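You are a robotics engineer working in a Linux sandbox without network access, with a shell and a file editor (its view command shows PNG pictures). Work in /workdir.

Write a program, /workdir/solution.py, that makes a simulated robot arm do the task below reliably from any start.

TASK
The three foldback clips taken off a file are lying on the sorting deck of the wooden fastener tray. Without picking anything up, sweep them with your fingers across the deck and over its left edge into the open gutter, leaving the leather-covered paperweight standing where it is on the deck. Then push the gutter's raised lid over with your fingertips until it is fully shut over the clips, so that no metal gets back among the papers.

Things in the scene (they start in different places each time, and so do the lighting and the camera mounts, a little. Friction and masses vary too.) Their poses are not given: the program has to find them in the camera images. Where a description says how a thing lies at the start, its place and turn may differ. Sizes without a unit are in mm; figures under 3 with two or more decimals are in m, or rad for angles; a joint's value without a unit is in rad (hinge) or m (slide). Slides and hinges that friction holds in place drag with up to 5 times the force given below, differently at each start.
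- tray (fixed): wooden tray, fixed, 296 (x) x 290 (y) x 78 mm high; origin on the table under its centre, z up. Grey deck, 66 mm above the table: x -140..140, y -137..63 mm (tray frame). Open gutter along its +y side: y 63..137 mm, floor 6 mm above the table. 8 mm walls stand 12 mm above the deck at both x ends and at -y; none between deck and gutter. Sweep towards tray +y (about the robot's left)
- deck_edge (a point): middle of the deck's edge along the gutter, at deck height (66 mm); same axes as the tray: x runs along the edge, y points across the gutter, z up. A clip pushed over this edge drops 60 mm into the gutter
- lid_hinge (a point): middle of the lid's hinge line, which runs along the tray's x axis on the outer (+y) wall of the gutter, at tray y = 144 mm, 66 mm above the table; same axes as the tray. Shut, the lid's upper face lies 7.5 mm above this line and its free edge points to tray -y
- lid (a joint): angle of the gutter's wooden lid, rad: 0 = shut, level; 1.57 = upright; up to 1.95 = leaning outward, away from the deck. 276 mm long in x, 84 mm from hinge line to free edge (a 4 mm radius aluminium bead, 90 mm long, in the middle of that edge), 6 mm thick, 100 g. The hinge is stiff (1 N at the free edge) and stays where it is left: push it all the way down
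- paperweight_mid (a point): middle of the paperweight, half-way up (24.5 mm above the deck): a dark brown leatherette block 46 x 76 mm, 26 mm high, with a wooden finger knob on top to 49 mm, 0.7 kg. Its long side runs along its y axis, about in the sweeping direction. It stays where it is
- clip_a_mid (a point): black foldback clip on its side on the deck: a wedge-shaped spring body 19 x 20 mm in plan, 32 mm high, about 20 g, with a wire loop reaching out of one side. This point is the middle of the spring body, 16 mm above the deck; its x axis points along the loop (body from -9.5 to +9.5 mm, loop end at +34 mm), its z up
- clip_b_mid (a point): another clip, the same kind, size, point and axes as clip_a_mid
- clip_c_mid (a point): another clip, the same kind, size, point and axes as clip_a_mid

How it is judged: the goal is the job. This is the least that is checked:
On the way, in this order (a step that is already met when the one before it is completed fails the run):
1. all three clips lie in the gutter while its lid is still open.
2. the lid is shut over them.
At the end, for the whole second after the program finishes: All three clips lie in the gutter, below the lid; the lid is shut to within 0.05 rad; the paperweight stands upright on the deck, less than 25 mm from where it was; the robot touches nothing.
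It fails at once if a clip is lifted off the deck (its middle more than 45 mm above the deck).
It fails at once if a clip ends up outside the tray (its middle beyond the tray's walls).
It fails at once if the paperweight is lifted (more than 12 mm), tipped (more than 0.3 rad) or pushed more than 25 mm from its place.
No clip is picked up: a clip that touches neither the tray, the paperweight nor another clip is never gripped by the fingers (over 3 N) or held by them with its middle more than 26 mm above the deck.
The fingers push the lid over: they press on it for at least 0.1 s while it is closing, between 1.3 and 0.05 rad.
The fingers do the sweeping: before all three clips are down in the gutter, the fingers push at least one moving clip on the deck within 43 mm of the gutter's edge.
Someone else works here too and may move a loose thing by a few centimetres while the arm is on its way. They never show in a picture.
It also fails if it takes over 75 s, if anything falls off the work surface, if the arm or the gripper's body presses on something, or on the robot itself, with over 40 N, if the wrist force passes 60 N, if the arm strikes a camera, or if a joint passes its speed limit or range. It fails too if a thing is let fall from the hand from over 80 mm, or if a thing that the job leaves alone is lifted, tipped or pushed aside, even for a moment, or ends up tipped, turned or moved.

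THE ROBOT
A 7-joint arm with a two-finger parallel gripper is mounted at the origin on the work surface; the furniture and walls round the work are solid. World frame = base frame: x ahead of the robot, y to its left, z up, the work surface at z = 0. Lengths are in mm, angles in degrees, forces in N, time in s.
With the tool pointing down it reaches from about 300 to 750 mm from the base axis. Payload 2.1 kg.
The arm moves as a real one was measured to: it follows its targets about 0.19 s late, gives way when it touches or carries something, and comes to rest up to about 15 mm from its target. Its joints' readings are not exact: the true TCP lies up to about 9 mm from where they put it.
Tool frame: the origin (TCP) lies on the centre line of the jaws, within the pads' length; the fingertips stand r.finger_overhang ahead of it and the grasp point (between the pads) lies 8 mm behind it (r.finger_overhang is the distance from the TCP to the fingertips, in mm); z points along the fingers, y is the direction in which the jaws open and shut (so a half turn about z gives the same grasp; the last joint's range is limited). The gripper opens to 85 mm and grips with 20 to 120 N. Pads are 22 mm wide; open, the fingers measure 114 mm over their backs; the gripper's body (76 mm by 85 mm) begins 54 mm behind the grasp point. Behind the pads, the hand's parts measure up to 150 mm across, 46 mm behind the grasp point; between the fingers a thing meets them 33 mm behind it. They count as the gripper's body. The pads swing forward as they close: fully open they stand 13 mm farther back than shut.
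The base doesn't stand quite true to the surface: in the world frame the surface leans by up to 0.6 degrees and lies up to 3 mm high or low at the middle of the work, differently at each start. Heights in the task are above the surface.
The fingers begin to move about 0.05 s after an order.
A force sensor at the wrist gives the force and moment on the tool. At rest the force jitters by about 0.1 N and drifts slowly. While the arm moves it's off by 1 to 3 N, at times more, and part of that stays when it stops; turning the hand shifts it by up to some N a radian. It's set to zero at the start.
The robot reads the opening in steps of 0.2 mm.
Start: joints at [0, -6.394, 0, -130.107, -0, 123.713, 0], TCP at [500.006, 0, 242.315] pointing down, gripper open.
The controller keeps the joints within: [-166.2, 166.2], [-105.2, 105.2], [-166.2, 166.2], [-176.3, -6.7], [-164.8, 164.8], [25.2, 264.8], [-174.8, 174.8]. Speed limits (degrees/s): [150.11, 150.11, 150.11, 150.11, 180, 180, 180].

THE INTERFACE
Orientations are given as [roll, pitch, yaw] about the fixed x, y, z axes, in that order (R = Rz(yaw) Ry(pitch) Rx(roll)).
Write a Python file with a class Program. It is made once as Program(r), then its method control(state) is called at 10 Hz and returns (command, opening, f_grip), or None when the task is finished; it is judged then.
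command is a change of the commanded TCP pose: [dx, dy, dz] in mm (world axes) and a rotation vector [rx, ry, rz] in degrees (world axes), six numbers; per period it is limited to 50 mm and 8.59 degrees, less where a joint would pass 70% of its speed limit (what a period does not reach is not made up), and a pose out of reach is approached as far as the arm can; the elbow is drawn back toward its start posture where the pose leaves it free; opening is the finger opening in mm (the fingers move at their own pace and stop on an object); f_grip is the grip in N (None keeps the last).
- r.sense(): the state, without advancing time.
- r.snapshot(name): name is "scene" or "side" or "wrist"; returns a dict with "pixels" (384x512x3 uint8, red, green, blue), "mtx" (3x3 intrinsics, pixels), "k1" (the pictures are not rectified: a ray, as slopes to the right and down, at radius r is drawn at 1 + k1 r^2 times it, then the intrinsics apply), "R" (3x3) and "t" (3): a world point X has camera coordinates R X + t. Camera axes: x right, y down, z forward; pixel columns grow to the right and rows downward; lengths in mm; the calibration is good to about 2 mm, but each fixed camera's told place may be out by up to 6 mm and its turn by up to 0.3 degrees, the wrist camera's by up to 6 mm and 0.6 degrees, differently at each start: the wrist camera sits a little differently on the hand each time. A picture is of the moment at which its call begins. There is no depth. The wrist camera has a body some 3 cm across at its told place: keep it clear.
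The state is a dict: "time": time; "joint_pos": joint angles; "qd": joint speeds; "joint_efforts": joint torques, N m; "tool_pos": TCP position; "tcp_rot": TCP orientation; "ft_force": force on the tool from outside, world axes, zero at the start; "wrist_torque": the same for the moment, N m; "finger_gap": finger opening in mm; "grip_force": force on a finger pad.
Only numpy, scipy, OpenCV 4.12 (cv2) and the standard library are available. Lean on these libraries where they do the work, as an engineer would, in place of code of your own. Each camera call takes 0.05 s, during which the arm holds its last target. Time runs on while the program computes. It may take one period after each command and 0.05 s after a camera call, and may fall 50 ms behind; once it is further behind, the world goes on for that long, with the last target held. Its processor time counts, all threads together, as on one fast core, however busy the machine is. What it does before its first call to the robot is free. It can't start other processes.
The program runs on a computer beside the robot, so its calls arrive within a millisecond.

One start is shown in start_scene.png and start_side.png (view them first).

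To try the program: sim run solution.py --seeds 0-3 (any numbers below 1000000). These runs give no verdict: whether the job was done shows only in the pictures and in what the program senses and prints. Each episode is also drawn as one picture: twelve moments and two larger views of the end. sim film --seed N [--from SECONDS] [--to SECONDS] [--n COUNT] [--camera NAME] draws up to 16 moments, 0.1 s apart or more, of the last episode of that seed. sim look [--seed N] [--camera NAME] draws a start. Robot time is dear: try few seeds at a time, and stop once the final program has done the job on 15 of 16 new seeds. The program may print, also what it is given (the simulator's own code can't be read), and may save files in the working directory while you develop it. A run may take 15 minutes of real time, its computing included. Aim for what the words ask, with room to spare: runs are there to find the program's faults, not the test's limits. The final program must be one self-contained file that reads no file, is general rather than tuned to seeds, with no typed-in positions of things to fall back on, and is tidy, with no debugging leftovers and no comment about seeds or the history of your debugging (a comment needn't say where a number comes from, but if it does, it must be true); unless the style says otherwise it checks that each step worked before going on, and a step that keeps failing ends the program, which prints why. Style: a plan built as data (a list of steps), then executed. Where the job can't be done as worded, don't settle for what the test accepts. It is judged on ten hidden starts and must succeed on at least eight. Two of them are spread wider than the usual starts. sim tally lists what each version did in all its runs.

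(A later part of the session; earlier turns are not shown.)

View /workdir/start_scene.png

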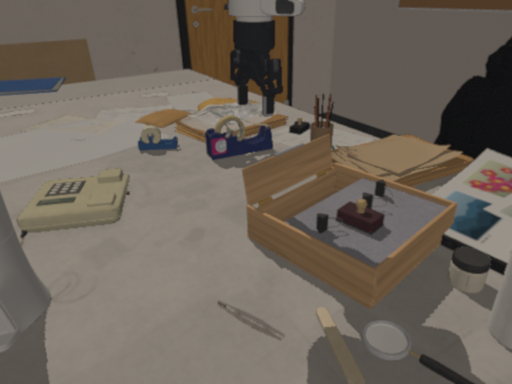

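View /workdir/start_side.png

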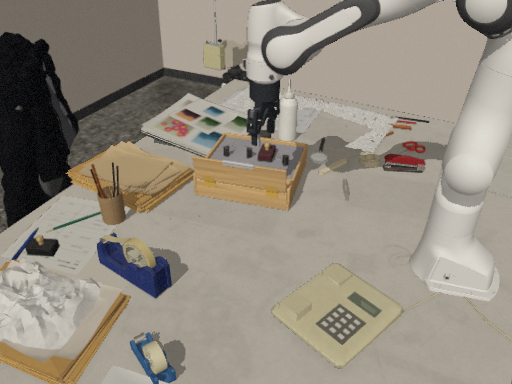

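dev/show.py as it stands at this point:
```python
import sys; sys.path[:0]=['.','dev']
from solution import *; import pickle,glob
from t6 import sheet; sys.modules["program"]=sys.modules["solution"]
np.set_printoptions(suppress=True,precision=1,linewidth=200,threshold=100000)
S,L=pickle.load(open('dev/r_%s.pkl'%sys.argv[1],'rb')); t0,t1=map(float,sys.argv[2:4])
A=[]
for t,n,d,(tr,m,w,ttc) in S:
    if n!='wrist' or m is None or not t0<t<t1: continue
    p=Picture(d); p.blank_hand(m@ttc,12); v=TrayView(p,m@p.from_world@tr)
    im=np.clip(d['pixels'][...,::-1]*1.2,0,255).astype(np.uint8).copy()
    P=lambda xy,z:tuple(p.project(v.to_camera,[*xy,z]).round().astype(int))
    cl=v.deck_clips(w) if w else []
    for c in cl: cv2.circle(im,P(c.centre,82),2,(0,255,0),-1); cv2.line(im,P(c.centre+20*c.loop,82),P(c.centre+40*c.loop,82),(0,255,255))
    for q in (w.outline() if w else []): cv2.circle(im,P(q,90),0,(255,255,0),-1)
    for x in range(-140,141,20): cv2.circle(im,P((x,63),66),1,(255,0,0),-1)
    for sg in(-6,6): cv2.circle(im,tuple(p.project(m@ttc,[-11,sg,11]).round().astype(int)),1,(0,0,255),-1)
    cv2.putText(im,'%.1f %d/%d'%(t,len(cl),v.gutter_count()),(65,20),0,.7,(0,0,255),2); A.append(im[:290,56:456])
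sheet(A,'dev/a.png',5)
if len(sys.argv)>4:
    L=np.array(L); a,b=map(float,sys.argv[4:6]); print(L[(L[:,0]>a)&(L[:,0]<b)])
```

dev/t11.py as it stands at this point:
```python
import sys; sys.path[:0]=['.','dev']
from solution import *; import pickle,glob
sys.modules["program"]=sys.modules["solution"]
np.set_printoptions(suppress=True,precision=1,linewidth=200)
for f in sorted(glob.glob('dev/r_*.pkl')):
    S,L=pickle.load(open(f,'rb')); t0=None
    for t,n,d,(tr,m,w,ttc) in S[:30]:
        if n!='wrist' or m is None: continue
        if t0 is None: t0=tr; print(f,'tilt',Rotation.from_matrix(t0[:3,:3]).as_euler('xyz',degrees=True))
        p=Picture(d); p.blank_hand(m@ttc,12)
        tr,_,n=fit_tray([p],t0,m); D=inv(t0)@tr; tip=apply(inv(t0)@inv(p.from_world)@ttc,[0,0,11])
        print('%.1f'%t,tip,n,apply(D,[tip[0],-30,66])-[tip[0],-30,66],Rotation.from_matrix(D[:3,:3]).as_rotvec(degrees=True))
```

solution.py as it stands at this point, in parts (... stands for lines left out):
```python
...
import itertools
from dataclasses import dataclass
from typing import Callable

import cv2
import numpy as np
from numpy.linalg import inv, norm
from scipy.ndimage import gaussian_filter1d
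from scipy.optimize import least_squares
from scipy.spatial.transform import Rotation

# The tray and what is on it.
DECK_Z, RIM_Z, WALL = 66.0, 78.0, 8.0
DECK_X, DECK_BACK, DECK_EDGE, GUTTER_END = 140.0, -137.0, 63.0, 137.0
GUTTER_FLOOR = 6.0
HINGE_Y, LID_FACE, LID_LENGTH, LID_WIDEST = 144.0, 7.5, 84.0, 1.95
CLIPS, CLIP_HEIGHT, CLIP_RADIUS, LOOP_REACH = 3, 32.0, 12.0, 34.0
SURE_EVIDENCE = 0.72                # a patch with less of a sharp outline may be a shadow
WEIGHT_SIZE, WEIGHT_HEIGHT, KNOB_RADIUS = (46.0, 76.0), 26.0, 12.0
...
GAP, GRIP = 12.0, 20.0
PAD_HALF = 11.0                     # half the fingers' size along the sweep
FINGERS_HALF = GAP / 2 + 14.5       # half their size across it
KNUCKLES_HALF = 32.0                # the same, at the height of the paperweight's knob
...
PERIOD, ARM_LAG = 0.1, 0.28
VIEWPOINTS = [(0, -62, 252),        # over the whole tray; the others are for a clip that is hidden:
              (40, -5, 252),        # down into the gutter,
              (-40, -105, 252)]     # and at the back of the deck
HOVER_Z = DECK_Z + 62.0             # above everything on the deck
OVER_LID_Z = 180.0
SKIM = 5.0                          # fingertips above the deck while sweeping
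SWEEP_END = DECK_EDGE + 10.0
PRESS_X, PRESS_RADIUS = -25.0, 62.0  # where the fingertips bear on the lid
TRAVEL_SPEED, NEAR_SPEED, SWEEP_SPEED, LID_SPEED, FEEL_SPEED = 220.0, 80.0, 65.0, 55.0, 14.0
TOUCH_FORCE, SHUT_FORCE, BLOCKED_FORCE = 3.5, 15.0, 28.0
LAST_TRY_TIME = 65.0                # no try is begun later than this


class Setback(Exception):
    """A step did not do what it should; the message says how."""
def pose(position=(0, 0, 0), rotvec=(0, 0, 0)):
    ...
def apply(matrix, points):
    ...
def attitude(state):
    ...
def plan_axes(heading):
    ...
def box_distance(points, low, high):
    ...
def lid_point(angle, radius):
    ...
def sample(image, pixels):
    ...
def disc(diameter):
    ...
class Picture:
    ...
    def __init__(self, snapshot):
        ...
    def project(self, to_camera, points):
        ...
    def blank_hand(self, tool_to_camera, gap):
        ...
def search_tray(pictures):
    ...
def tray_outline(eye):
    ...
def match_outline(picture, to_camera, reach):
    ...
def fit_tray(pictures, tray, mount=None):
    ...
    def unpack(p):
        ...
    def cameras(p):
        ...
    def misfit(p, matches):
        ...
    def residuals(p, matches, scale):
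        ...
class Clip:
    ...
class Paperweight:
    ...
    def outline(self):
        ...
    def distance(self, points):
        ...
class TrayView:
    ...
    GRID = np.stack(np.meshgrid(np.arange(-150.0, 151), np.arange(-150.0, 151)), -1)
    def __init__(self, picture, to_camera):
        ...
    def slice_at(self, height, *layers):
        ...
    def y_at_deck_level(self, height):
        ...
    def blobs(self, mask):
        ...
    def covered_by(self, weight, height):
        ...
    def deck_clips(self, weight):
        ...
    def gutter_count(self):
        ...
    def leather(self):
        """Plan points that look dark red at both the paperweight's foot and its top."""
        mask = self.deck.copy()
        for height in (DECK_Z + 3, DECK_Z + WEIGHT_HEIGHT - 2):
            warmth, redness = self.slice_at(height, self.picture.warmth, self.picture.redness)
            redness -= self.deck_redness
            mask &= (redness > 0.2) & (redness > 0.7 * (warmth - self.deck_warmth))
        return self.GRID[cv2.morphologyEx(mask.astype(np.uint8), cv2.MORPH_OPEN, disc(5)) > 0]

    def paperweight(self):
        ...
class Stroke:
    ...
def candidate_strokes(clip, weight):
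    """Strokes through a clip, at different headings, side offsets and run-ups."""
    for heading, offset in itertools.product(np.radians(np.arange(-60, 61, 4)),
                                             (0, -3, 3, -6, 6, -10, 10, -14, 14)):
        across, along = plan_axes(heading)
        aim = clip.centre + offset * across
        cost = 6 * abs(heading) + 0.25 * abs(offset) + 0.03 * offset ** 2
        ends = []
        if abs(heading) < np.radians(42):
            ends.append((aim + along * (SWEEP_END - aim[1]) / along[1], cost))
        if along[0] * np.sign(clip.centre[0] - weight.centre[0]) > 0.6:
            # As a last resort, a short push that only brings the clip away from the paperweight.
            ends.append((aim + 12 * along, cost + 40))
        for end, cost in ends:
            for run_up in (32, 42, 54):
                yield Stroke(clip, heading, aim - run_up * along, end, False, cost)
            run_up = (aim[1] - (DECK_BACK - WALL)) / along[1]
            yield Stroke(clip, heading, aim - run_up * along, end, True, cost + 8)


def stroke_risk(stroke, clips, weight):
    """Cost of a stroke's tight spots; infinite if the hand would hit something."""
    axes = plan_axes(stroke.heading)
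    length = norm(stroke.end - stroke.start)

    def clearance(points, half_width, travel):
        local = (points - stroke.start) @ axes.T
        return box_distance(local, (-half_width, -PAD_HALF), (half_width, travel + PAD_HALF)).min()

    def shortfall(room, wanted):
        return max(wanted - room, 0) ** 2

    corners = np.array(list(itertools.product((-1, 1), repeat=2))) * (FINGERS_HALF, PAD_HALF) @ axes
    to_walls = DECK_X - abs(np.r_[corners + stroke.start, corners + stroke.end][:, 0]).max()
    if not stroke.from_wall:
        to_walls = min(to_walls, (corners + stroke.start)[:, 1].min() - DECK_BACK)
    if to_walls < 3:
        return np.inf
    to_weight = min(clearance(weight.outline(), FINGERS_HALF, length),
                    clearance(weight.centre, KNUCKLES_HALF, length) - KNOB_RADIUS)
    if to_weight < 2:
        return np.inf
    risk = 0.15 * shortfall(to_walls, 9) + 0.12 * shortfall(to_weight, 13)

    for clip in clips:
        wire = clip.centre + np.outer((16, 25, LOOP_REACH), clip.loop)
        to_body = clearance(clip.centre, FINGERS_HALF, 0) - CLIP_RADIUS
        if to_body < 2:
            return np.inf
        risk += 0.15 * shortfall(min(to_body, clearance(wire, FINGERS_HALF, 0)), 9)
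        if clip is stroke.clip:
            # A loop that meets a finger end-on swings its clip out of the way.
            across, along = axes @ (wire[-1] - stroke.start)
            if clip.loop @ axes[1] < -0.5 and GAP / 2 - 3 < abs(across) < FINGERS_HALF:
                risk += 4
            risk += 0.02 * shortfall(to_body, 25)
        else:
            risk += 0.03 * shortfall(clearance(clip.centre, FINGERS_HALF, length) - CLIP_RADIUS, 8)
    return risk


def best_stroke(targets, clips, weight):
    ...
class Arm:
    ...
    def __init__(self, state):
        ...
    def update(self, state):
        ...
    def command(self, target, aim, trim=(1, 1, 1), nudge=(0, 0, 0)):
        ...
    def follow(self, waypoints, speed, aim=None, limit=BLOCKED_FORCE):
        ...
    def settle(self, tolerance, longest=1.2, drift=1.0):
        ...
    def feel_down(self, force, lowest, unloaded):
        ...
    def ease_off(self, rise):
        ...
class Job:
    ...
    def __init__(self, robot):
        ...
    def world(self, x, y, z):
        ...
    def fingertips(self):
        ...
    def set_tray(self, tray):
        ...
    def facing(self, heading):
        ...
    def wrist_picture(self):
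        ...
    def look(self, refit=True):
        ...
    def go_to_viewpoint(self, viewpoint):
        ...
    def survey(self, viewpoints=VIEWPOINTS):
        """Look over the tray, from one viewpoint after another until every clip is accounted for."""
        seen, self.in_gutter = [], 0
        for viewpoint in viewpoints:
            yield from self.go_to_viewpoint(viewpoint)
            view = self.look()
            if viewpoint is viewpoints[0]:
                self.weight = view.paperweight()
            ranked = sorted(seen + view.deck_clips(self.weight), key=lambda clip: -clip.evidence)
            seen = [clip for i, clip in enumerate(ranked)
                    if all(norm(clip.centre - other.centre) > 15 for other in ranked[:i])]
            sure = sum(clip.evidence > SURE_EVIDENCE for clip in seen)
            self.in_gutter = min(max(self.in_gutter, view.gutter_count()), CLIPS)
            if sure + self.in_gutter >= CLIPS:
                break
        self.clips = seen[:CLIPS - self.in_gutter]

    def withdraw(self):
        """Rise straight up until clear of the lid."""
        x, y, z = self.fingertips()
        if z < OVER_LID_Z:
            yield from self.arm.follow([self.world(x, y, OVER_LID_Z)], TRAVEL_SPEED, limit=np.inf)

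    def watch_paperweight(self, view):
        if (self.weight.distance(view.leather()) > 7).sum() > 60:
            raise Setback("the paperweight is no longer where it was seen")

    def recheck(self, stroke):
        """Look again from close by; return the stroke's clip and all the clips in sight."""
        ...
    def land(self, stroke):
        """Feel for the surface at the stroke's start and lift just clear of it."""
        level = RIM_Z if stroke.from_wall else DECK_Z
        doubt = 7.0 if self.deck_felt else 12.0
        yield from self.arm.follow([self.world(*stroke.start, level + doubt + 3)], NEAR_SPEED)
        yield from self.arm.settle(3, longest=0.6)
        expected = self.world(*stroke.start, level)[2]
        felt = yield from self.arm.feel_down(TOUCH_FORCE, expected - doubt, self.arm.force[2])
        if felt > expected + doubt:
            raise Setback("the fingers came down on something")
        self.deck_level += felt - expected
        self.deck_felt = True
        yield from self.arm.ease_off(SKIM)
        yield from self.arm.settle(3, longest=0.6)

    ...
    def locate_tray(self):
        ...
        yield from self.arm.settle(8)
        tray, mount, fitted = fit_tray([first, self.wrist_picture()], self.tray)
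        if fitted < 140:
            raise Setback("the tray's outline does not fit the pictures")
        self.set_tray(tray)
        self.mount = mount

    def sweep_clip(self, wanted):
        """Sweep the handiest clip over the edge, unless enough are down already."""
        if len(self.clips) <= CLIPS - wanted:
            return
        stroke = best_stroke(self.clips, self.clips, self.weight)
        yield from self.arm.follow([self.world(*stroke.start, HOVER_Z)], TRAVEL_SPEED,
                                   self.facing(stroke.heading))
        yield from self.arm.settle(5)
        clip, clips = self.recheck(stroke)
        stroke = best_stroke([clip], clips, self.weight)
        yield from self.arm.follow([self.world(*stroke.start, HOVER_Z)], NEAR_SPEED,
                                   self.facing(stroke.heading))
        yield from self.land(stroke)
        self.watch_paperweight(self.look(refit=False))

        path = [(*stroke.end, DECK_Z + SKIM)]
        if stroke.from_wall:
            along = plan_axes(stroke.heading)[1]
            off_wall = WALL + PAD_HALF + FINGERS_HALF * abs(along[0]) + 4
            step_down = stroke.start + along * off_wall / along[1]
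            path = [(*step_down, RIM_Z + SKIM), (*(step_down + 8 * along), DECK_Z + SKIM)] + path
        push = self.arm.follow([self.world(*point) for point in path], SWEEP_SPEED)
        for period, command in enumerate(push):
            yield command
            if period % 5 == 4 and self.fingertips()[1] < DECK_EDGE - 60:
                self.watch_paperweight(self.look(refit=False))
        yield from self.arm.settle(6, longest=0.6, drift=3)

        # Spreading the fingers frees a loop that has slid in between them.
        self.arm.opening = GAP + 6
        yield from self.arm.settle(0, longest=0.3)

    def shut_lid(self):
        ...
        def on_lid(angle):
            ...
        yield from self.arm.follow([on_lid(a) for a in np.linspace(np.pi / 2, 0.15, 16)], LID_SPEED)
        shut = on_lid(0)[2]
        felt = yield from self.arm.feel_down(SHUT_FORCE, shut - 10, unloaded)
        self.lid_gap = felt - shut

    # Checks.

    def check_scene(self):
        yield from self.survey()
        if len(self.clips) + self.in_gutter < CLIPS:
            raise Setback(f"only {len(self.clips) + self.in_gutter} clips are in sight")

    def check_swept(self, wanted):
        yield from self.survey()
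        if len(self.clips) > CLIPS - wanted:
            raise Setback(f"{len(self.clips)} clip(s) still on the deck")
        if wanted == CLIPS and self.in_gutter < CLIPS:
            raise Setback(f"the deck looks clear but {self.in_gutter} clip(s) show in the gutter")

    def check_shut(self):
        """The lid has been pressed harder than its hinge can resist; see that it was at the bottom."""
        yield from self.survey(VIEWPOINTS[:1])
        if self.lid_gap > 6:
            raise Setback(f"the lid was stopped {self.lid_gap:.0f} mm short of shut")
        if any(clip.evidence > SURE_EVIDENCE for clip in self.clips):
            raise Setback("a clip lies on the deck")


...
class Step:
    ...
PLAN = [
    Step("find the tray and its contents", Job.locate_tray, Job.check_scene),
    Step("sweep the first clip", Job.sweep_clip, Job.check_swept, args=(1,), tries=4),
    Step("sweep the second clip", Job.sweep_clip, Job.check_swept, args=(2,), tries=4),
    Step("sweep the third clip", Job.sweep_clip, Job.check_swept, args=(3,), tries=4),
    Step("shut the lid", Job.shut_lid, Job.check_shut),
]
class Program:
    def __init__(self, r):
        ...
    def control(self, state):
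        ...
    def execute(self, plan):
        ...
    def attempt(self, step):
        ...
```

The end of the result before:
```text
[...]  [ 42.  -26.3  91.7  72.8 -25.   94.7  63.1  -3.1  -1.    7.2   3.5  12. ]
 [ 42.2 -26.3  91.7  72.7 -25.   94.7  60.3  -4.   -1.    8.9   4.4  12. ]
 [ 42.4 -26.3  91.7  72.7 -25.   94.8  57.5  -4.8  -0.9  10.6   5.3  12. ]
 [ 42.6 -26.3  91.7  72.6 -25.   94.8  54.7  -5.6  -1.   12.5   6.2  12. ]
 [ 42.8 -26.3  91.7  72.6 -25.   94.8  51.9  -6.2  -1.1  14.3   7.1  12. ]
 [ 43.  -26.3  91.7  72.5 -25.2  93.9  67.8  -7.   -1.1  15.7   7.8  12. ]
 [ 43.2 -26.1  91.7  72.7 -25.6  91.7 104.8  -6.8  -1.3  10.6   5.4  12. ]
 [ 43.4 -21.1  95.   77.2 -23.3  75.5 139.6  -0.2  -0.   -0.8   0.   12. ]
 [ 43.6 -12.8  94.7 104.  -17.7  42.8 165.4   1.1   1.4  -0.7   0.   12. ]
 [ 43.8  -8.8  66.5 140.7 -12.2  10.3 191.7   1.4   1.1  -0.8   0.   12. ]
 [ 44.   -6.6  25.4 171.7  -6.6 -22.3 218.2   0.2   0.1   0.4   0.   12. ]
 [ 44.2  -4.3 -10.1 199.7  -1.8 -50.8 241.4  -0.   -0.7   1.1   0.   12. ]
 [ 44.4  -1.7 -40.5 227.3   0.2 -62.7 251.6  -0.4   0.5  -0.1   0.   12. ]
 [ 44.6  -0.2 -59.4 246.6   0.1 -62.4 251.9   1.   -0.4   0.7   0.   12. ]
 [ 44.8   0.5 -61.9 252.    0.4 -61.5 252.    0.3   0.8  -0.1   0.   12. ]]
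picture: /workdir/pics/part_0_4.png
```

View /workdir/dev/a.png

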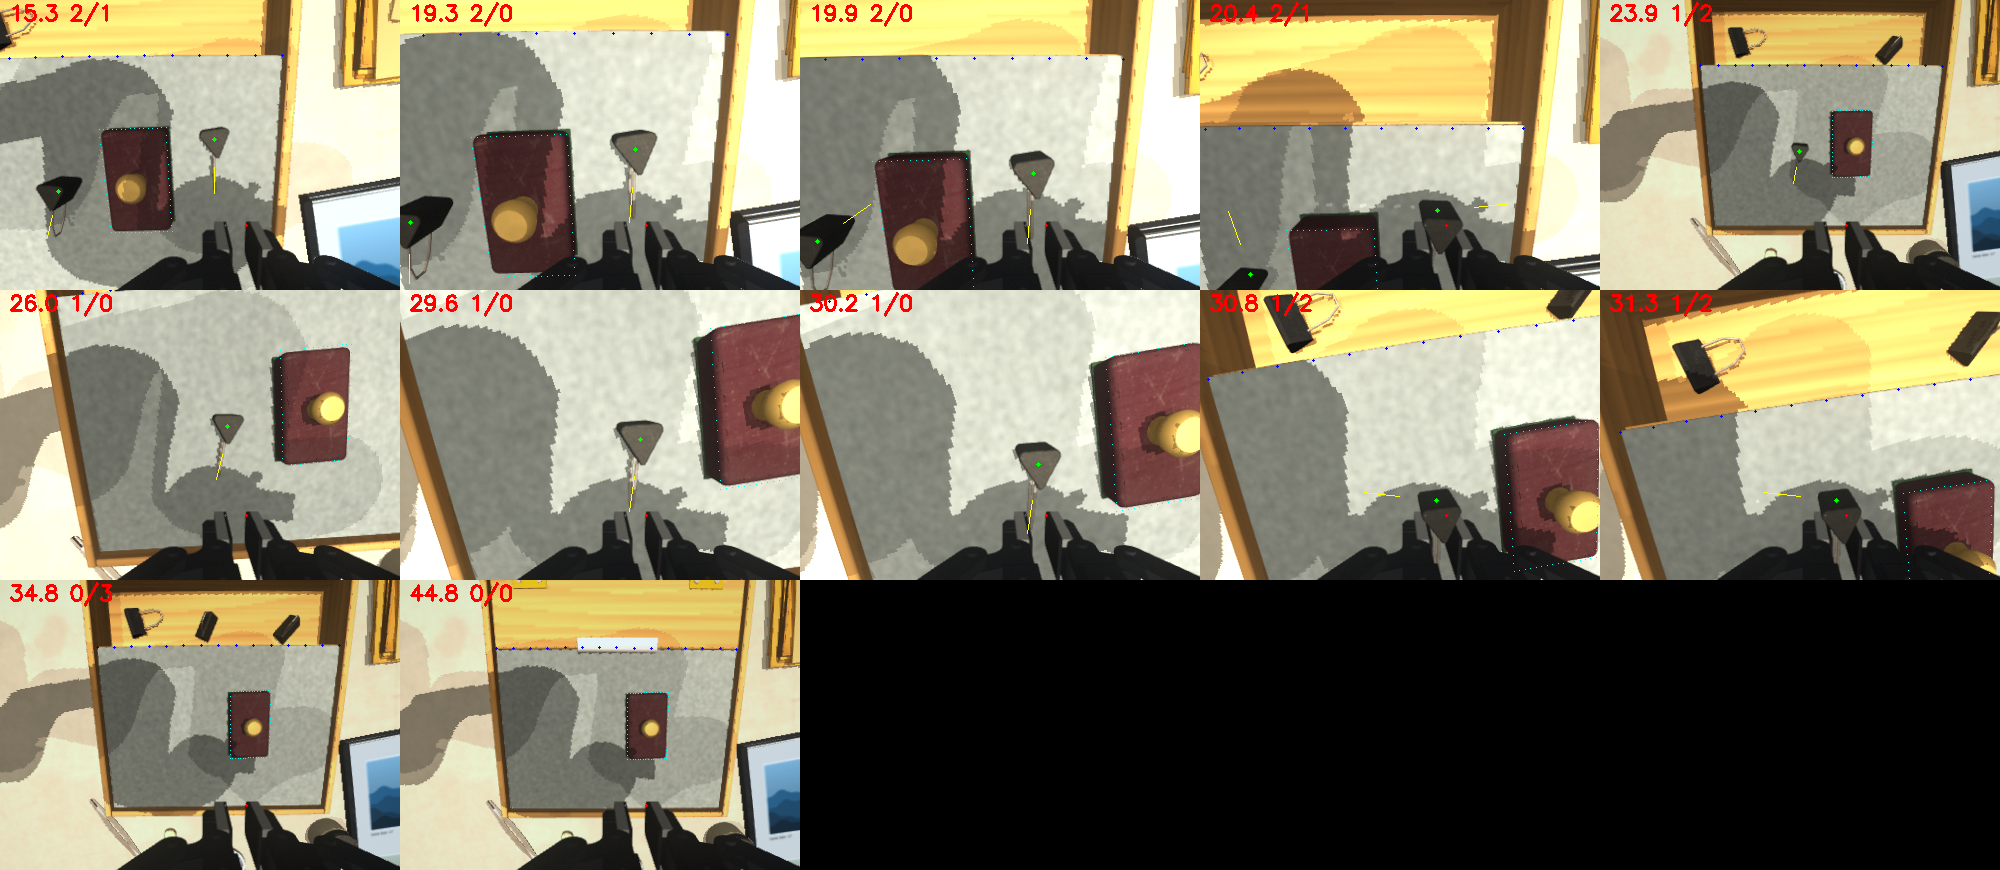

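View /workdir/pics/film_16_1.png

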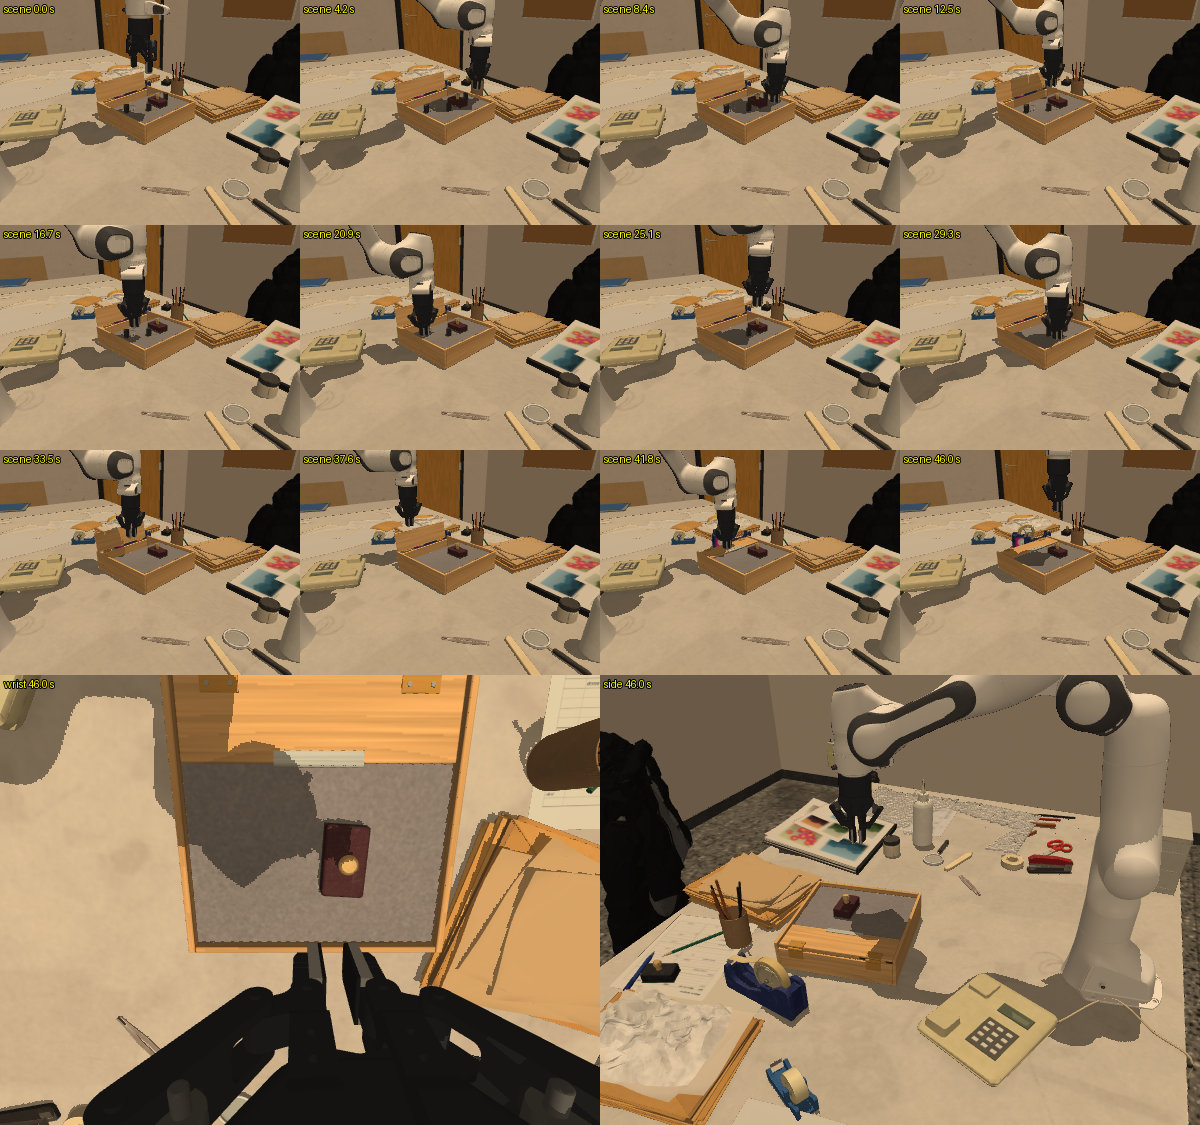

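```bash
cd /workdir; sed -i 's/if self.lid_gap > 6:/if self.lid_gap > 3:/' solution.py; cat > dev/t12.py <<'E'
import sys; sys.path[:0]=['.','dev']
from solution import *; import time,collections
rng=np.random.default_rng(0); C=collections.Counter(); T=0
for it in range(400):
    slot=rng.integers(4); base=np.array([(-95,0),(-30,-50),(32,-42),(93,-10)],float)
    while True:
        P=base+rng.uniform(-1,1,(4,2))*[16,24]
        w=Paperweight(P[slot],rng.uniform(-.15,.15)); cs=np.delete(P,slot,0)
        if w.distance(cs).min()>24 and abs(cs[:,0]-w.centre[0]).min()>48 and np.diff(cs[:,0]).min()>38: break
    while True:
        Q=P.copy(); a=rng.uniform(0,6.3); k=rng.integers(4); Q[k]+=rng.uniform(20,45)*np.array([np.cos(a),np.sin(a)])
        w=Paperweight(Q[slot],w.heading); cs=np.delete(Q,slot,0); o=w.outline()
        if w.distance(cs).min()>13 and abs(cs[:,0]).max()<128 and abs(o[:,0]).max()<139 and o[:,1].max()<56 and min(norm(cs[i]-cs[j]) for i,j in((0,1),(1,2),(0,2)))>25: break
    cl=[Clip(c,np.array([np.cos(a),np.sin(a)]),1) for c,a in zip(cs,rng.uniform(0,6.3,3))]; res='ok'; n=0
    while cl:
        t=time.time()
        try: s=best_stroke(cl,cl,w)
        except Setback: res='stuck'; print(res,[c.centre.round() for c in cl],w.centre.round()); break
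        finally: T=max(T,time.time()-t)
        n+=1
        if s.from_wall: C['wall']+=1
        if s.end[1]<SWEEP_END-.01:
            s.clip.centre=s.clip.centre+plan_axes(s.heading)[1]*31; res='nudge'
            if n>5: res='loop'; break
        else: cl=[c for c in cl if c is not s.clip]
    C[res]+=1
print(C,T)
E
python3 dev/t12.py
```

```text
stuck [array([103.,   8.])] [ 71. -23.]
stuck [array([100.,   4.])] [ 72. -52.]
Counter({'ok': 396, 'wall': 22, 'nudge': 2, 'stuck': 2}) 0.11135339736938477
```

```bash
cd /workdir; mv dev/r_* dev/old/; (sed 's/True, cost + 8)/True, cost - 8)/' solution.py; cat dev/tail.py) > dev/wall.py; sim run dev/wall.py --seeds 5-5
(cat solution.py dev/tail.py; cat <<'E'
_bs=best_stroke; calls=[0]
def best_stroke(targets,clips,weight):
    calls[0]+=1
    if calls[0]>2: return _bs(targets,clips,weight)
    c=min(targets,key=lambda c:abs(c.centre[0]-weight.centre[0])); h=np.radians(70)*np.sign(c.centre[0]-weight.centre[0]); al=plan_axes(h)[1]
    return Stroke(c,h,c.centre-50*al,c.centre+6*al,False)
E
) > dev/shove.py; sim run dev/shove.py --seeds 6-6
```

```text
seed 5: ran (48.6 s)
  peaks (forces smoothed over 0.04 s; joint_speed as a share of its limit): {'wrist_N': 19.14, 'joint_speed': 0.34}
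  printed:
      t=4.1 stroke clip [-97. -23.] loop -162.0 hd 0.0 start [ -97. -145.] True pw [93. -5.] risk 0.0
         landed level 73.9 at [ -94.4 -145.9   84.1]
      t=15.9 stroke clip [-49. -28.] loop -33.0 hd 0.0 start [ -49. -145.] True pw [93. -5.] risk 0.0
         landed level 73.8 at [ -45.3 -145.7   83.4]
      t=28.3 stroke clip [ 43. -25.] loop -150.0 hd -4.0 start [  29. -145.] True pw [93. -6.] risk 1.6
         landed level 73.6 at [  31.2 -145.7   83.7]
    Done: the clips are in the gutter and the lid is shut.
      log 547_-65 lid 1.8 pw [93.  -4.5] maxgrip 8.31833383301273
seed 5 drawn, picture: /workdir/pics/film_17_5.png
1 run
seed 6: ran (57.16 s, 0.11 s of it while the program computed)
  peaks (forces smoothed over 0.04 s; joint_speed as a share of its limit): {'wrist_N': 19.01, 'joint_speed': 0.36}
  printed:
      t=4.3 stroke clip [-38. -52.] loop -51.0 hd 70.0 start [  9. -69.] False pw [-87.  -1.] risk 4.3
         landed level 78.6 at [ 12.  -69.8  72. ]
    9.4 s, sweep the first clip: the paperweight is no longer where it was seen
      t=14.3 stroke clip [ 82. -20.] loop 60.0 hd 0.0 start [ 82. -74.] False pw [-100.    9.] risk 0.0
         landed level 77.9 at [ 85.2 -74.6  72.1]
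      t=25.2 stroke clip [ 43. -38.] loop -174.0 hd 0.0 start [ 43. -92.] False pw [-100.    9.] risk 0.0
         landed level 78.2 at [ 45.5 -92.7  72.5]
      t=36.9 stroke clip [-89. -39.] loop -45.0 hd -36.0 start [-109.  -91.] False pw [-100.    9.] risk 7.4
         landed level 79.4 at [-109.4  -90.4   72.1]
    Done: the clips are in the gutter and the lid is shut.
      log 512_-92 lid -0.7 pw [-100.     9.5] maxgrip 8.27630264684558
seed 6 drawn, picture: /workdir/pics/film_18_6.png
1 run
```

```bash
cd /workdir; python3 dev/show.py 512_-92 0 60 7 10
```

View /workdir/dev/a.png

```text
[[  7.1   8.8 -69.   65.3   8.6 -68.9  60.   -0.2   0.1   0.3   0.   12. ]
 [  7.2   9.2 -69.2  64.8   8.6 -68.9  58.6  -0.8   0.    2.5   1.1  12. ]
 [  7.3   9.2 -69.2  66.    8.6 -69.1  71.   -1.7   0.4   4.7   2.4  12. ]
 [  7.4   9.2 -69.2  66.    8.6 -69.1  71.   -1.7   0.5   3.7   1.6  12. ]
 [  7.5   9.6 -69.2  66.7   8.6 -69.1  71.    0.1  -0.4  -0.5   0.   12. ]
 [  7.6  10.6 -69.5  68.8   8.6 -69.   71.   -0.1  -0.3  -0.1   0.   12. ]
 [  7.7  11.5 -69.7  70.8   8.6 -69.   71.    0.3   0.2   0.5   0.   12. ]
 [  7.8  12.  -69.8  71.9   8.6 -69.   71.    0.1  -0.1   0.3   0.   12. ]
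 [  7.9  12.1 -69.8  72.1   8.6 -69.   71.    0.1  -0.    0.    0.   12. ]
 [  8.   12.1 -69.8  72.1   8.6 -69.   71.    0.1  -0.1  -0.    0.   12. ]
 [  8.1  12.1 -69.8  72.1   8.6 -69.   71.    0.1  -0.1   0.1   0.   12. ]
 [  8.2  12.1 -69.8  72.1   8.6 -69.   71.    0.1  -0.1   0.    0.   12. ]
 [  8.3  12.  -69.8  72.    6.7 -68.3  71.    0.1  -0.1  -0.    0.   12. ]
 [  8.4  11.4 -69.7  71.6   2.8 -66.8  71.    0.1   0.1   0.2   0.   12. ]
 [  8.6  10.4 -69.4  70.9  -3.  -64.7  71.1   0.2  -0.1   0.5   0.   12. ]
 [  8.7   8.  -68.6  69.7  -8.9 -62.6  71.1   0.7  -0.2   0.6   0.   12. ]
 [  8.8   3.5 -67.1  68.7 -14.7 -60.5  71.1   0.3  -0.3   0.5   0.1  12. ]
 [  8.8  -2.6 -65.   68.4 -20.6 -58.4  71.1   0.1  -0.3   0.5   0.   12. ]
 [  9.  -12.5 -61.6  69.4 -26.4 -56.3  71.1   0.5   0.3   0.6   0.   12. ]
 [  9.1 -17.4 -60.   71.  -32.3 -54.1  71.1   1.5  -1.2  -0.4   0.9  12. ]
 [  9.2 -22.  -58.9  72.6 -38.1 -51.9  71.1   1.7  -1.8   0.5   0.8  12. ]
 [  9.3 -27.5 -57.3  73.2 -42.  -50.5  71.1   2.2  -1.2   0.2   0.7  12. ]
 [  9.4 -33.8 -55.1  73.1 -41.6 -50.8  76.5   2.   -1.   -0.6   0.6  12. ]
 [  9.6 -42.5 -51.5  72.4 -40.8 -51.5  87.4   0.6  -0.3  -0.5   0.6  12. ]
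 [  9.7 -45.4 -50.3  73.6 -39.6 -52.5 103.7   0.9  -0.3  -1.    0.5  12. ]
 [  9.8 -44.  -50.5  78.3 -37.9 -53.7 125.5  -0.3  -0.5  -0.8   0.   12. ]
 [  9.8 -42.  -50.9  87.  -36.3 -54.9 147.2  -0.4   0.1  -1.1   0.   12. ]
 [  9.9 -41.2 -51.  101.4 -35.1 -55.6 163.6  -0.9  -0.6  -2.2   0.   12. ]]
```

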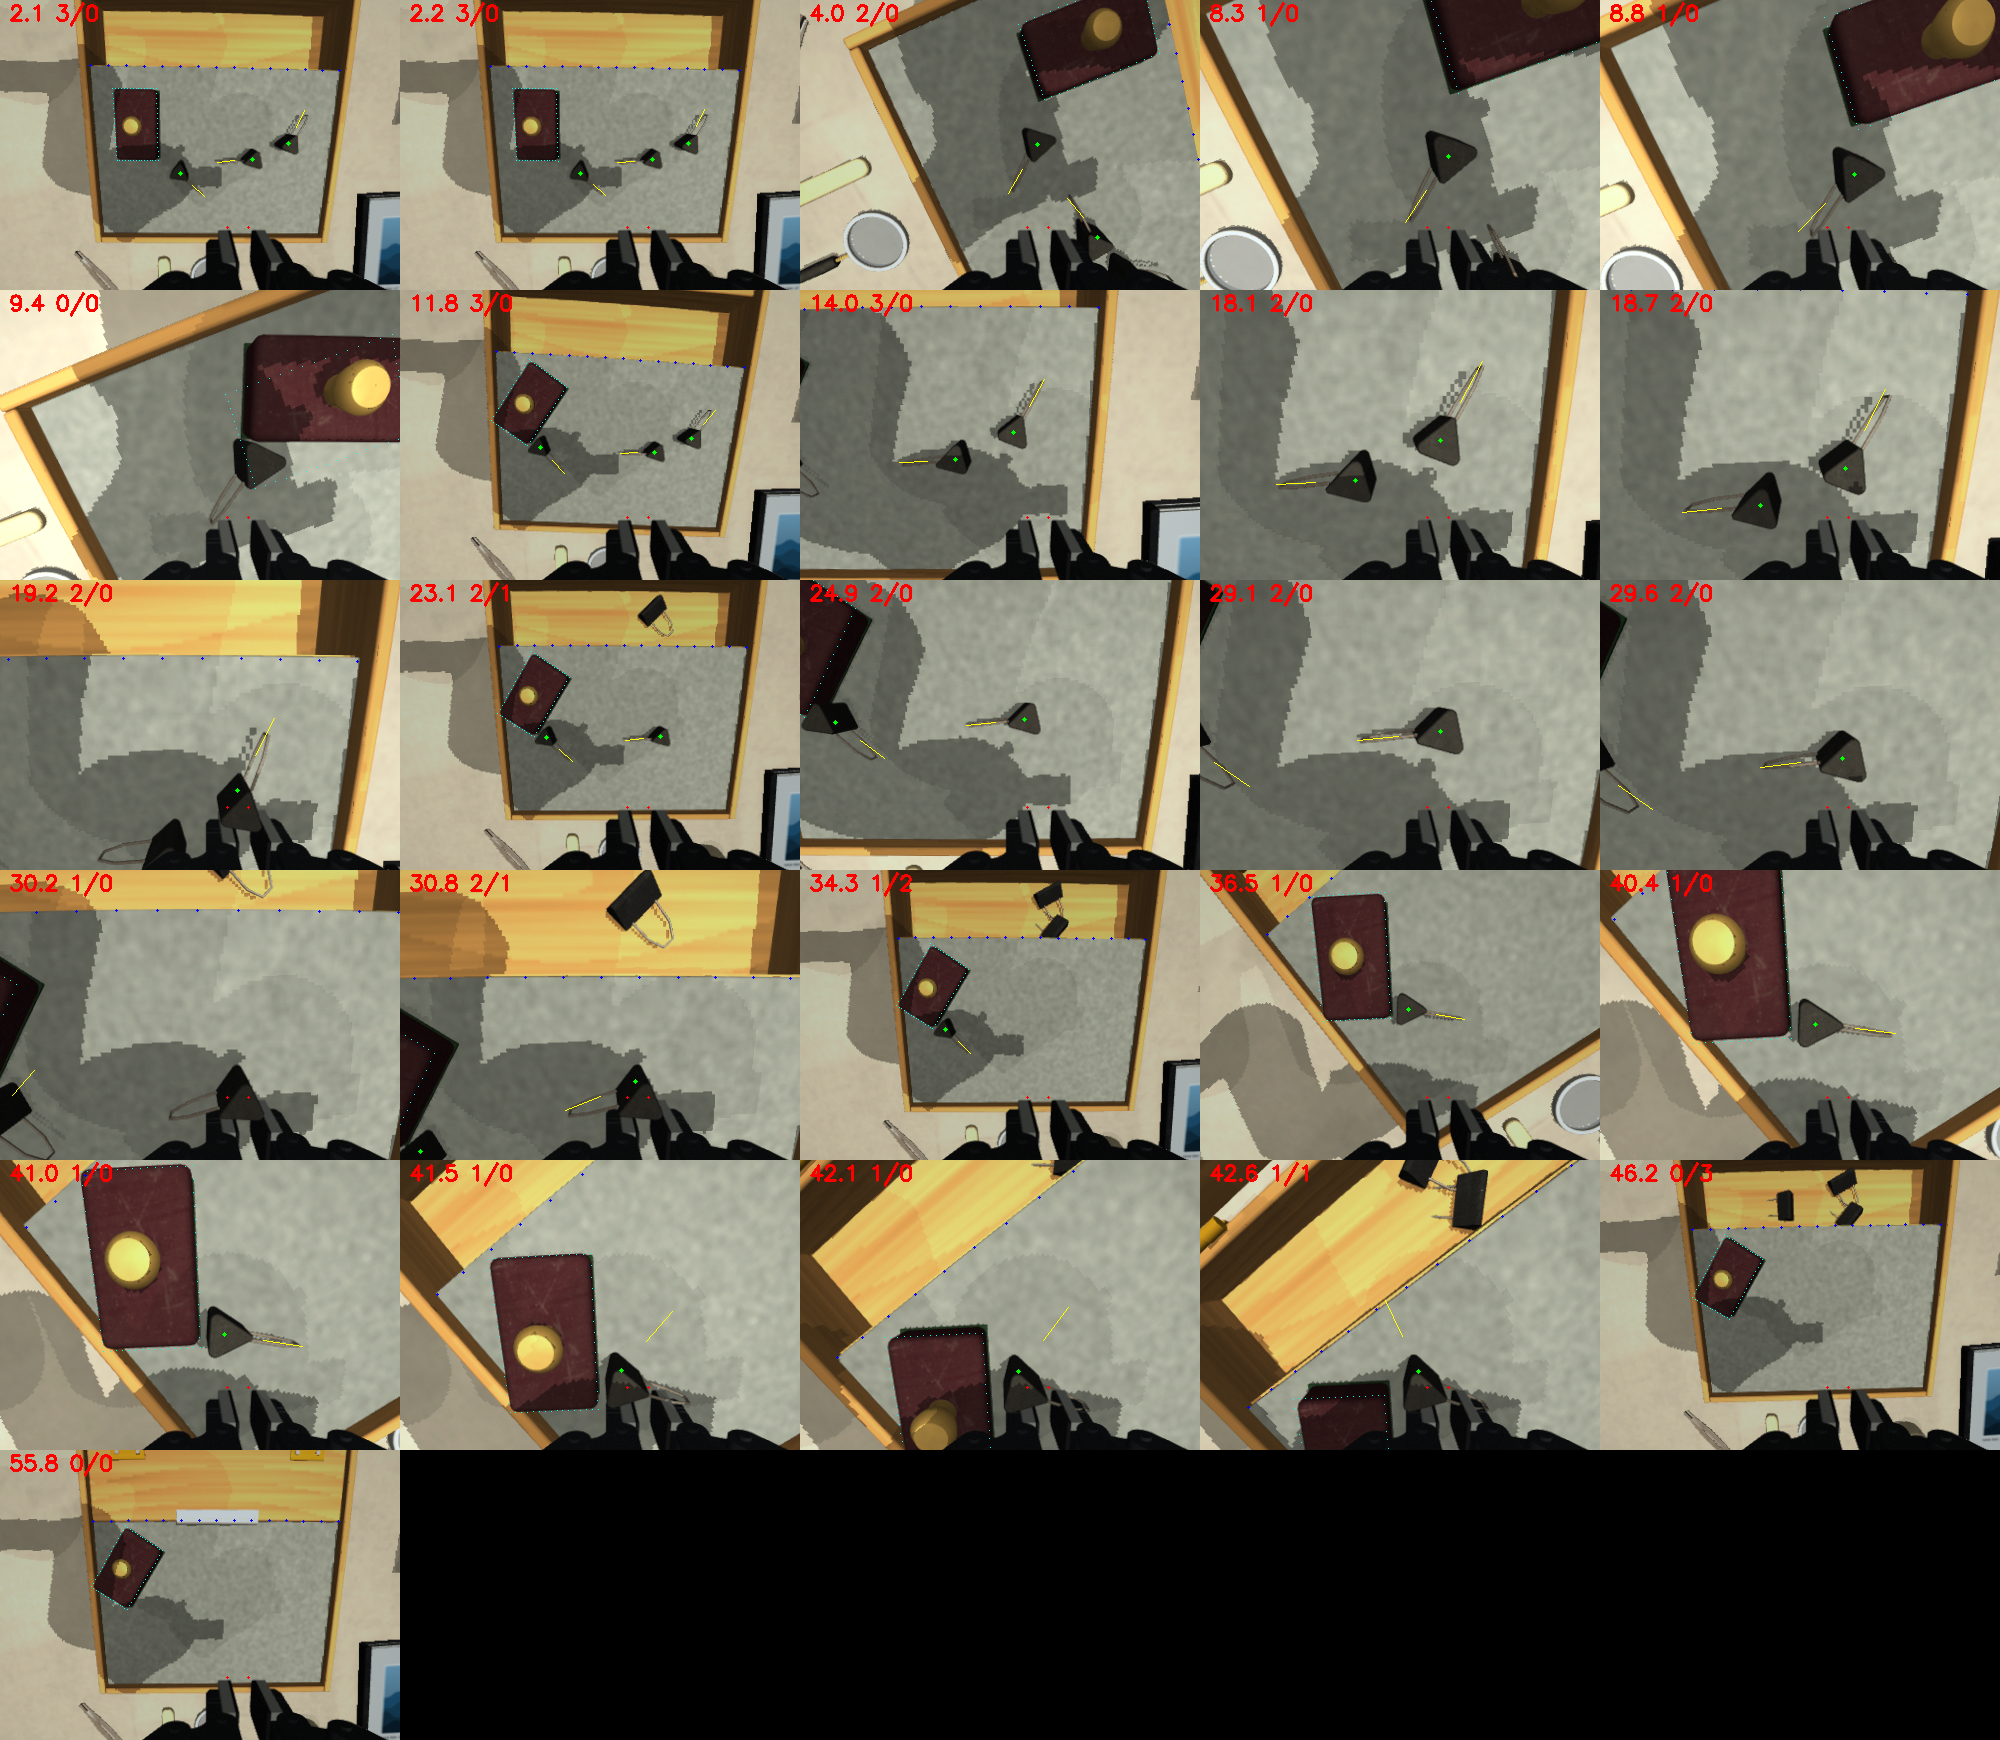

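```bash
cd /workdir; python3 - <<'E'
s=open('solution.py').read()
def rep(a,b):
    global s
    assert s.count(a)==1,(s.count(a),a); s=s.replace(a,b)
def between(a,b,new):
    global s
    i=s.index(a); j=s.index(b,i); s=s[:i]+new+s[j:]
rep("""            for run_up in (32, 42, 54):
""","""            for run_up in (32, 42, 54, 70):
""")
rep("""            yield Stroke(clip, heading, aim - run_up * along, end, True, cost + 8)
""","""            if run_up < LONGEST_RUN_UP:
                yield Stroke(clip, heading, aim - run_up * along, end, True, cost + 8)
""")
rep("SWEEP_END = DECK_EDGE + 10.0\n","SWEEP_END = DECK_EDGE + 10.0\nLONGEST_RUN_UP = 95.0               # keeps the clip in the wrist camera's view\n")
rep("""    risk = 0.15 * shortfall(to_walls, 9) + 0.12 * shortfall(to_weight, 13)
""","""    risk = 0.15 * shortfall(to_walls, 9) + 0.12 * shortfall(to_weight, 13)

    # The paperweight slides easily, so the clip must not be driven into it either.
    lane = stroke.clip.centre + np.outer(np.linspace(0, length + PAD_HALF, 30), axes[1])
    to_weight = weight.distance(lane)
    if to_weight.min() < min(to_weight[0] - 1, CLIP_RADIUS):
        return np.inf
    risk += 0.03 * shortfall(weight.distance(lane + LOOP_REACH * stroke.clip.loop).min(), 3)
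""")
rep("""            mask &= (redness > 0.2) & (redness > 0.7 * (warmth - self.deck_warmth))
        return self.GRID[cv2.morphologyEx(mask.astype(np.uint8), cv2.MORPH_OPEN, disc(5)) > 0]
""","""            mask &= (redness > 0.2) & (redness > 0.8 * (warmth - self.deck_warmth))
        patches, count = label(cv2.morphologyEx(mask.astype(np.uint8), cv2.MORPH_OPEN, disc(5)))
        sizes = np.bincount(patches.ravel(), minlength=count + 1)
        return self.GRID[(patches > 0) & (sizes[patches] > 300)]
""")
rep("import gaussian_filter1d","import gaussian_filter1d, label")
between("        seen, self.in_gutter = [], 0","    def withdraw(",'''        seen, counts = [], []
        for viewpoint in viewpoints:
            yield from self.go_to_viewpoint(viewpoint)
            view = self.look()
            if not counts:
                self.weight = view.paperweight()
            clips = view.deck_clips(self.weight)
            self.clips = [clip for clip in clips if clip.evidence > SURE_EVIDENCE]
            self.in_gutter = view.gutter_count()
            if len(self.clips) + self.in_gutter == CLIPS:
                return
            seen += clips
            counts.append(self.in_gutter)

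        # No single view adds up, so take the likeliest of everything seen.
        seen.sort(key=lambda clip: -clip.evidence)
        distinct = [clip for i, clip in enumerate(seen)
                    if all(norm(clip.centre - other.centre) > 15 for other in seen[:i])]
        self.in_gutter = min(max(counts), CLIPS)
        self.clips = distinct[:CLIPS - self.in_gutter]

''')
between("    def watch_paperweight","    def land(",'''    def confirm_paperweight(self, view):
        if (self.weight.distance(view.leather()) > 7).sum() > 60:
            raise Setback("the paperweight is no longer where it was seen")

    def confirm_clip(self, view, clip):
        """Find a clip again in a closer view; return it and all the clips in sight."""
        self.confirm_paperweight(view)
        clips = view.deck_clips(self.weight)
        again = min(clips, key=lambda other: norm(other.centre - clip.centre), default=None)
        if again is None or norm(again.centre - clip.centre) > 10:
            raise Setback("the clip is no longer where it was seen")
        return again, clips

    def watchfully(self, commands):
        """Pass commands on, keeping an eye on the paperweight until the fingers are past it."""
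        for period, command in enumerate(commands):
            yield command
            if period % 3 == 2 and self.fingertips()[1] < self.weight.outline()[:, 1].max():
                self.confirm_paperweight(self.look(refit=False))

''')
rep("""        yield from self.arm.follow([self.world(*stroke.start, level + doubt + 3)], NEAR_SPEED)
""","""        just_above = self.world(*stroke.start, level + doubt + 3)
        yield from self.watchfully(self.arm.follow([just_above], NEAR_SPEED))
""")
rep("clip, clips = self.recheck(stroke)","clip, clips = self.confirm_clip(self.look(), stroke.clip)")
rep("""        yield from self.land(stroke)
        self.watch_paperweight(self.look(refit=False))
""","""        yield from self.land(stroke)
        self.confirm_clip(self.look(refit=False), clip)
""")
between("        push = self.arm.follow(","        yield from self.arm.settle(6, longest","""        yield from self.watchfully(self.arm.follow([self.world(*p) for p in path], SWEEP_SPEED))
""")
rep('''    def sweep_clip(self, wanted):
        """Sweep the handiest clip over the edge, unless enough are down already."""
        if len(self.clips) <= CLIPS - wanted:''','''    def sweep_clip(self, leaving):
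        """Sweep the handiest clip over the edge, unless few enough are left already."""
        if len(self.clips) <= leaving:''')
between("    def check_scene","    def check_shut",'''    def check_scene(self):
        yield from self.survey()
        if not self.clips:
            raise Setback("no clip is to be seen on the deck")

    def check_swept(self, leaving):
        yield from self.survey()
        if len(self.clips) > leaving:
            raise Setback(f"{len(self.clips)} clip(s) still on the deck")
        # One clip may lie hidden under another in the gutter.
        if len(self.clips) + self.in_gutter < CLIPS - 1:
            raise Setback(f"only {len(self.clips) + self.in_gutter} clip(s) in sight")

''')
rep("args=(1,)","args=(X,)");rep("args=(2,)","args=(1,)");rep("args=(3,)","args=(0,)");rep("args=(X,)","args=(2,)")
open('solution.py','w').write(s)
E
cat > dev/t13.py <<'E'
import sys; sys.path[:0]=['.','dev']
from solution import *; import pickle,glob
sys.modules["program"]=sys.modules["solution"]
for f in sorted(glob.glob('dev/r_*.pkl')+glob.glob('dev/old/r_*')):
    S,L=pickle.load(open(f,'rb')); o=[]
    for t,n,d,(tr,m,w,ttc) in S:
        if n!='wrist' or m is None or w is None: continue
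        p=Picture(d); p.blank_hand(m@ttc,12); v=TrayView(p,m@p.from_world@tr); l=v.leather()
        k=int((w.distance(l)>7).sum())
        if k: o.append(('stray',round(t),k))
        if v.eye[2]>350: o.append((len(l),round(float(norm(v.paperweight().centre-w.centre)),1),[int(c.evidence*100) for c in v.deck_clips(w)],v.gutter_count()))
    print(f,o)
E
python3 dev/t13.py; python3 dev/t12.py
```

```text
dev/old/r_478_12.pkl [(2645, 0.1, [100, 100, 100], 0), (2640, 0.1, [100, 100, 100], 0), (2611, 0.1, [100, 100], 1), (2623, 0.1, [100], 2), (2631, 0.3, [], 3), (2638, 0.0, [], 0)]
dev/old/r_512_-188.pkl [(2635, 0.3, [100, 100, 100], 0), (2617, 0.2, [100, 100, 99], 0), (2645, 0.4, [100, 100], 1), (2638, 0.3, [100], 2), (2634, 0.2, [], 3), (2655, 0.1, [], 0)]
dev/old/r_529_-169.pkl [(2671, 0.0, [100, 100, 100], 0), (2687, 0.0, [100, 100], 1), (2721, 0.0, [100], 2), (2682, 0.0, [], 3), (2687, 0.1, [], 0), (2686, 0.1, [], 0)]
dev/old/r_559_-111.pkl [(2528, 0.5, [100, 100, 100], 0), (2533, 0.2, [100, 100, 100], 0), (2554, 0.2, [100, 99], 1), (2552, 0.1, [99], 2), (2549, 0.2, [], 3), (2562, 0.1, [], 0)]
dev/old/r_585_96.pkl [(2501, 0.0, [100, 100, 100], 0), (2493, 0.1, [100, 100], 1), (1784, 9.7, [100, 100], 1), (2529, 0.9, [100, 100, 53], 0), (2472, 0.1, [100], 2), (1735, 7.5, [100, 66], 2), (2504, 0.8, [100, 54], 1), (2485, 0.2, [100], 2), (1829, 5.1, [100], 2), (2506, 1.0, [100, 54], 1), (2492, 0.0, [100], 2), (1856, 4.7, [100], 2), (2507, 1.1, [100, 52], 1), (2468, 0.3, [], 3), (1755, 3.2, [63], 3), (2512, 0.8, [50], 2)]
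dev/old/r_586_96.pkl [(2526, 0.1, [100, 100, 100], 0), (2533, 0.1, [100, 100, 100], 0), (2481, 0.1, [100, 100], 1), (2493, 0.2, [100], 2), (2497, 0.1, [], 3), (2515, 0.1, [], 0)]
dev/r_512_-92.pkl [(2634, 0.5, [100, 100, 100], 0), (2628, 0.5, [100, 100, 100], 0), ('stray', 9, 243), (2617, 0.0, [100, 100, 77], 0), (2602, 0.0, [100, 78], 1), (2590, 0.0, [78], 2), (2577, 0.2, [], 3), (2580, 0.1, [], 0)]
dev/r_547_-65.pkl [(2580, 0.2, [100, 100, 100], 0), (2573, 0.2, [100, 100, 100], 0), (2581, 0.2, [100, 100], 1), (2572, 0.2, [100], 2), (2570, 0.1, [], 3), (2567, 0.0, [], 0)]
stuck [array([103.,   8.])] [ 71. -23.]
stuck [array([ 61., -80.])] [ 78. -28.]
stuck [array([100.,   4.])] [ 72. -52.]
Counter({'ok': 396, 'wall': 21, 'stuck': 3, 'nudge': 1}) 0.2036418914794922
```

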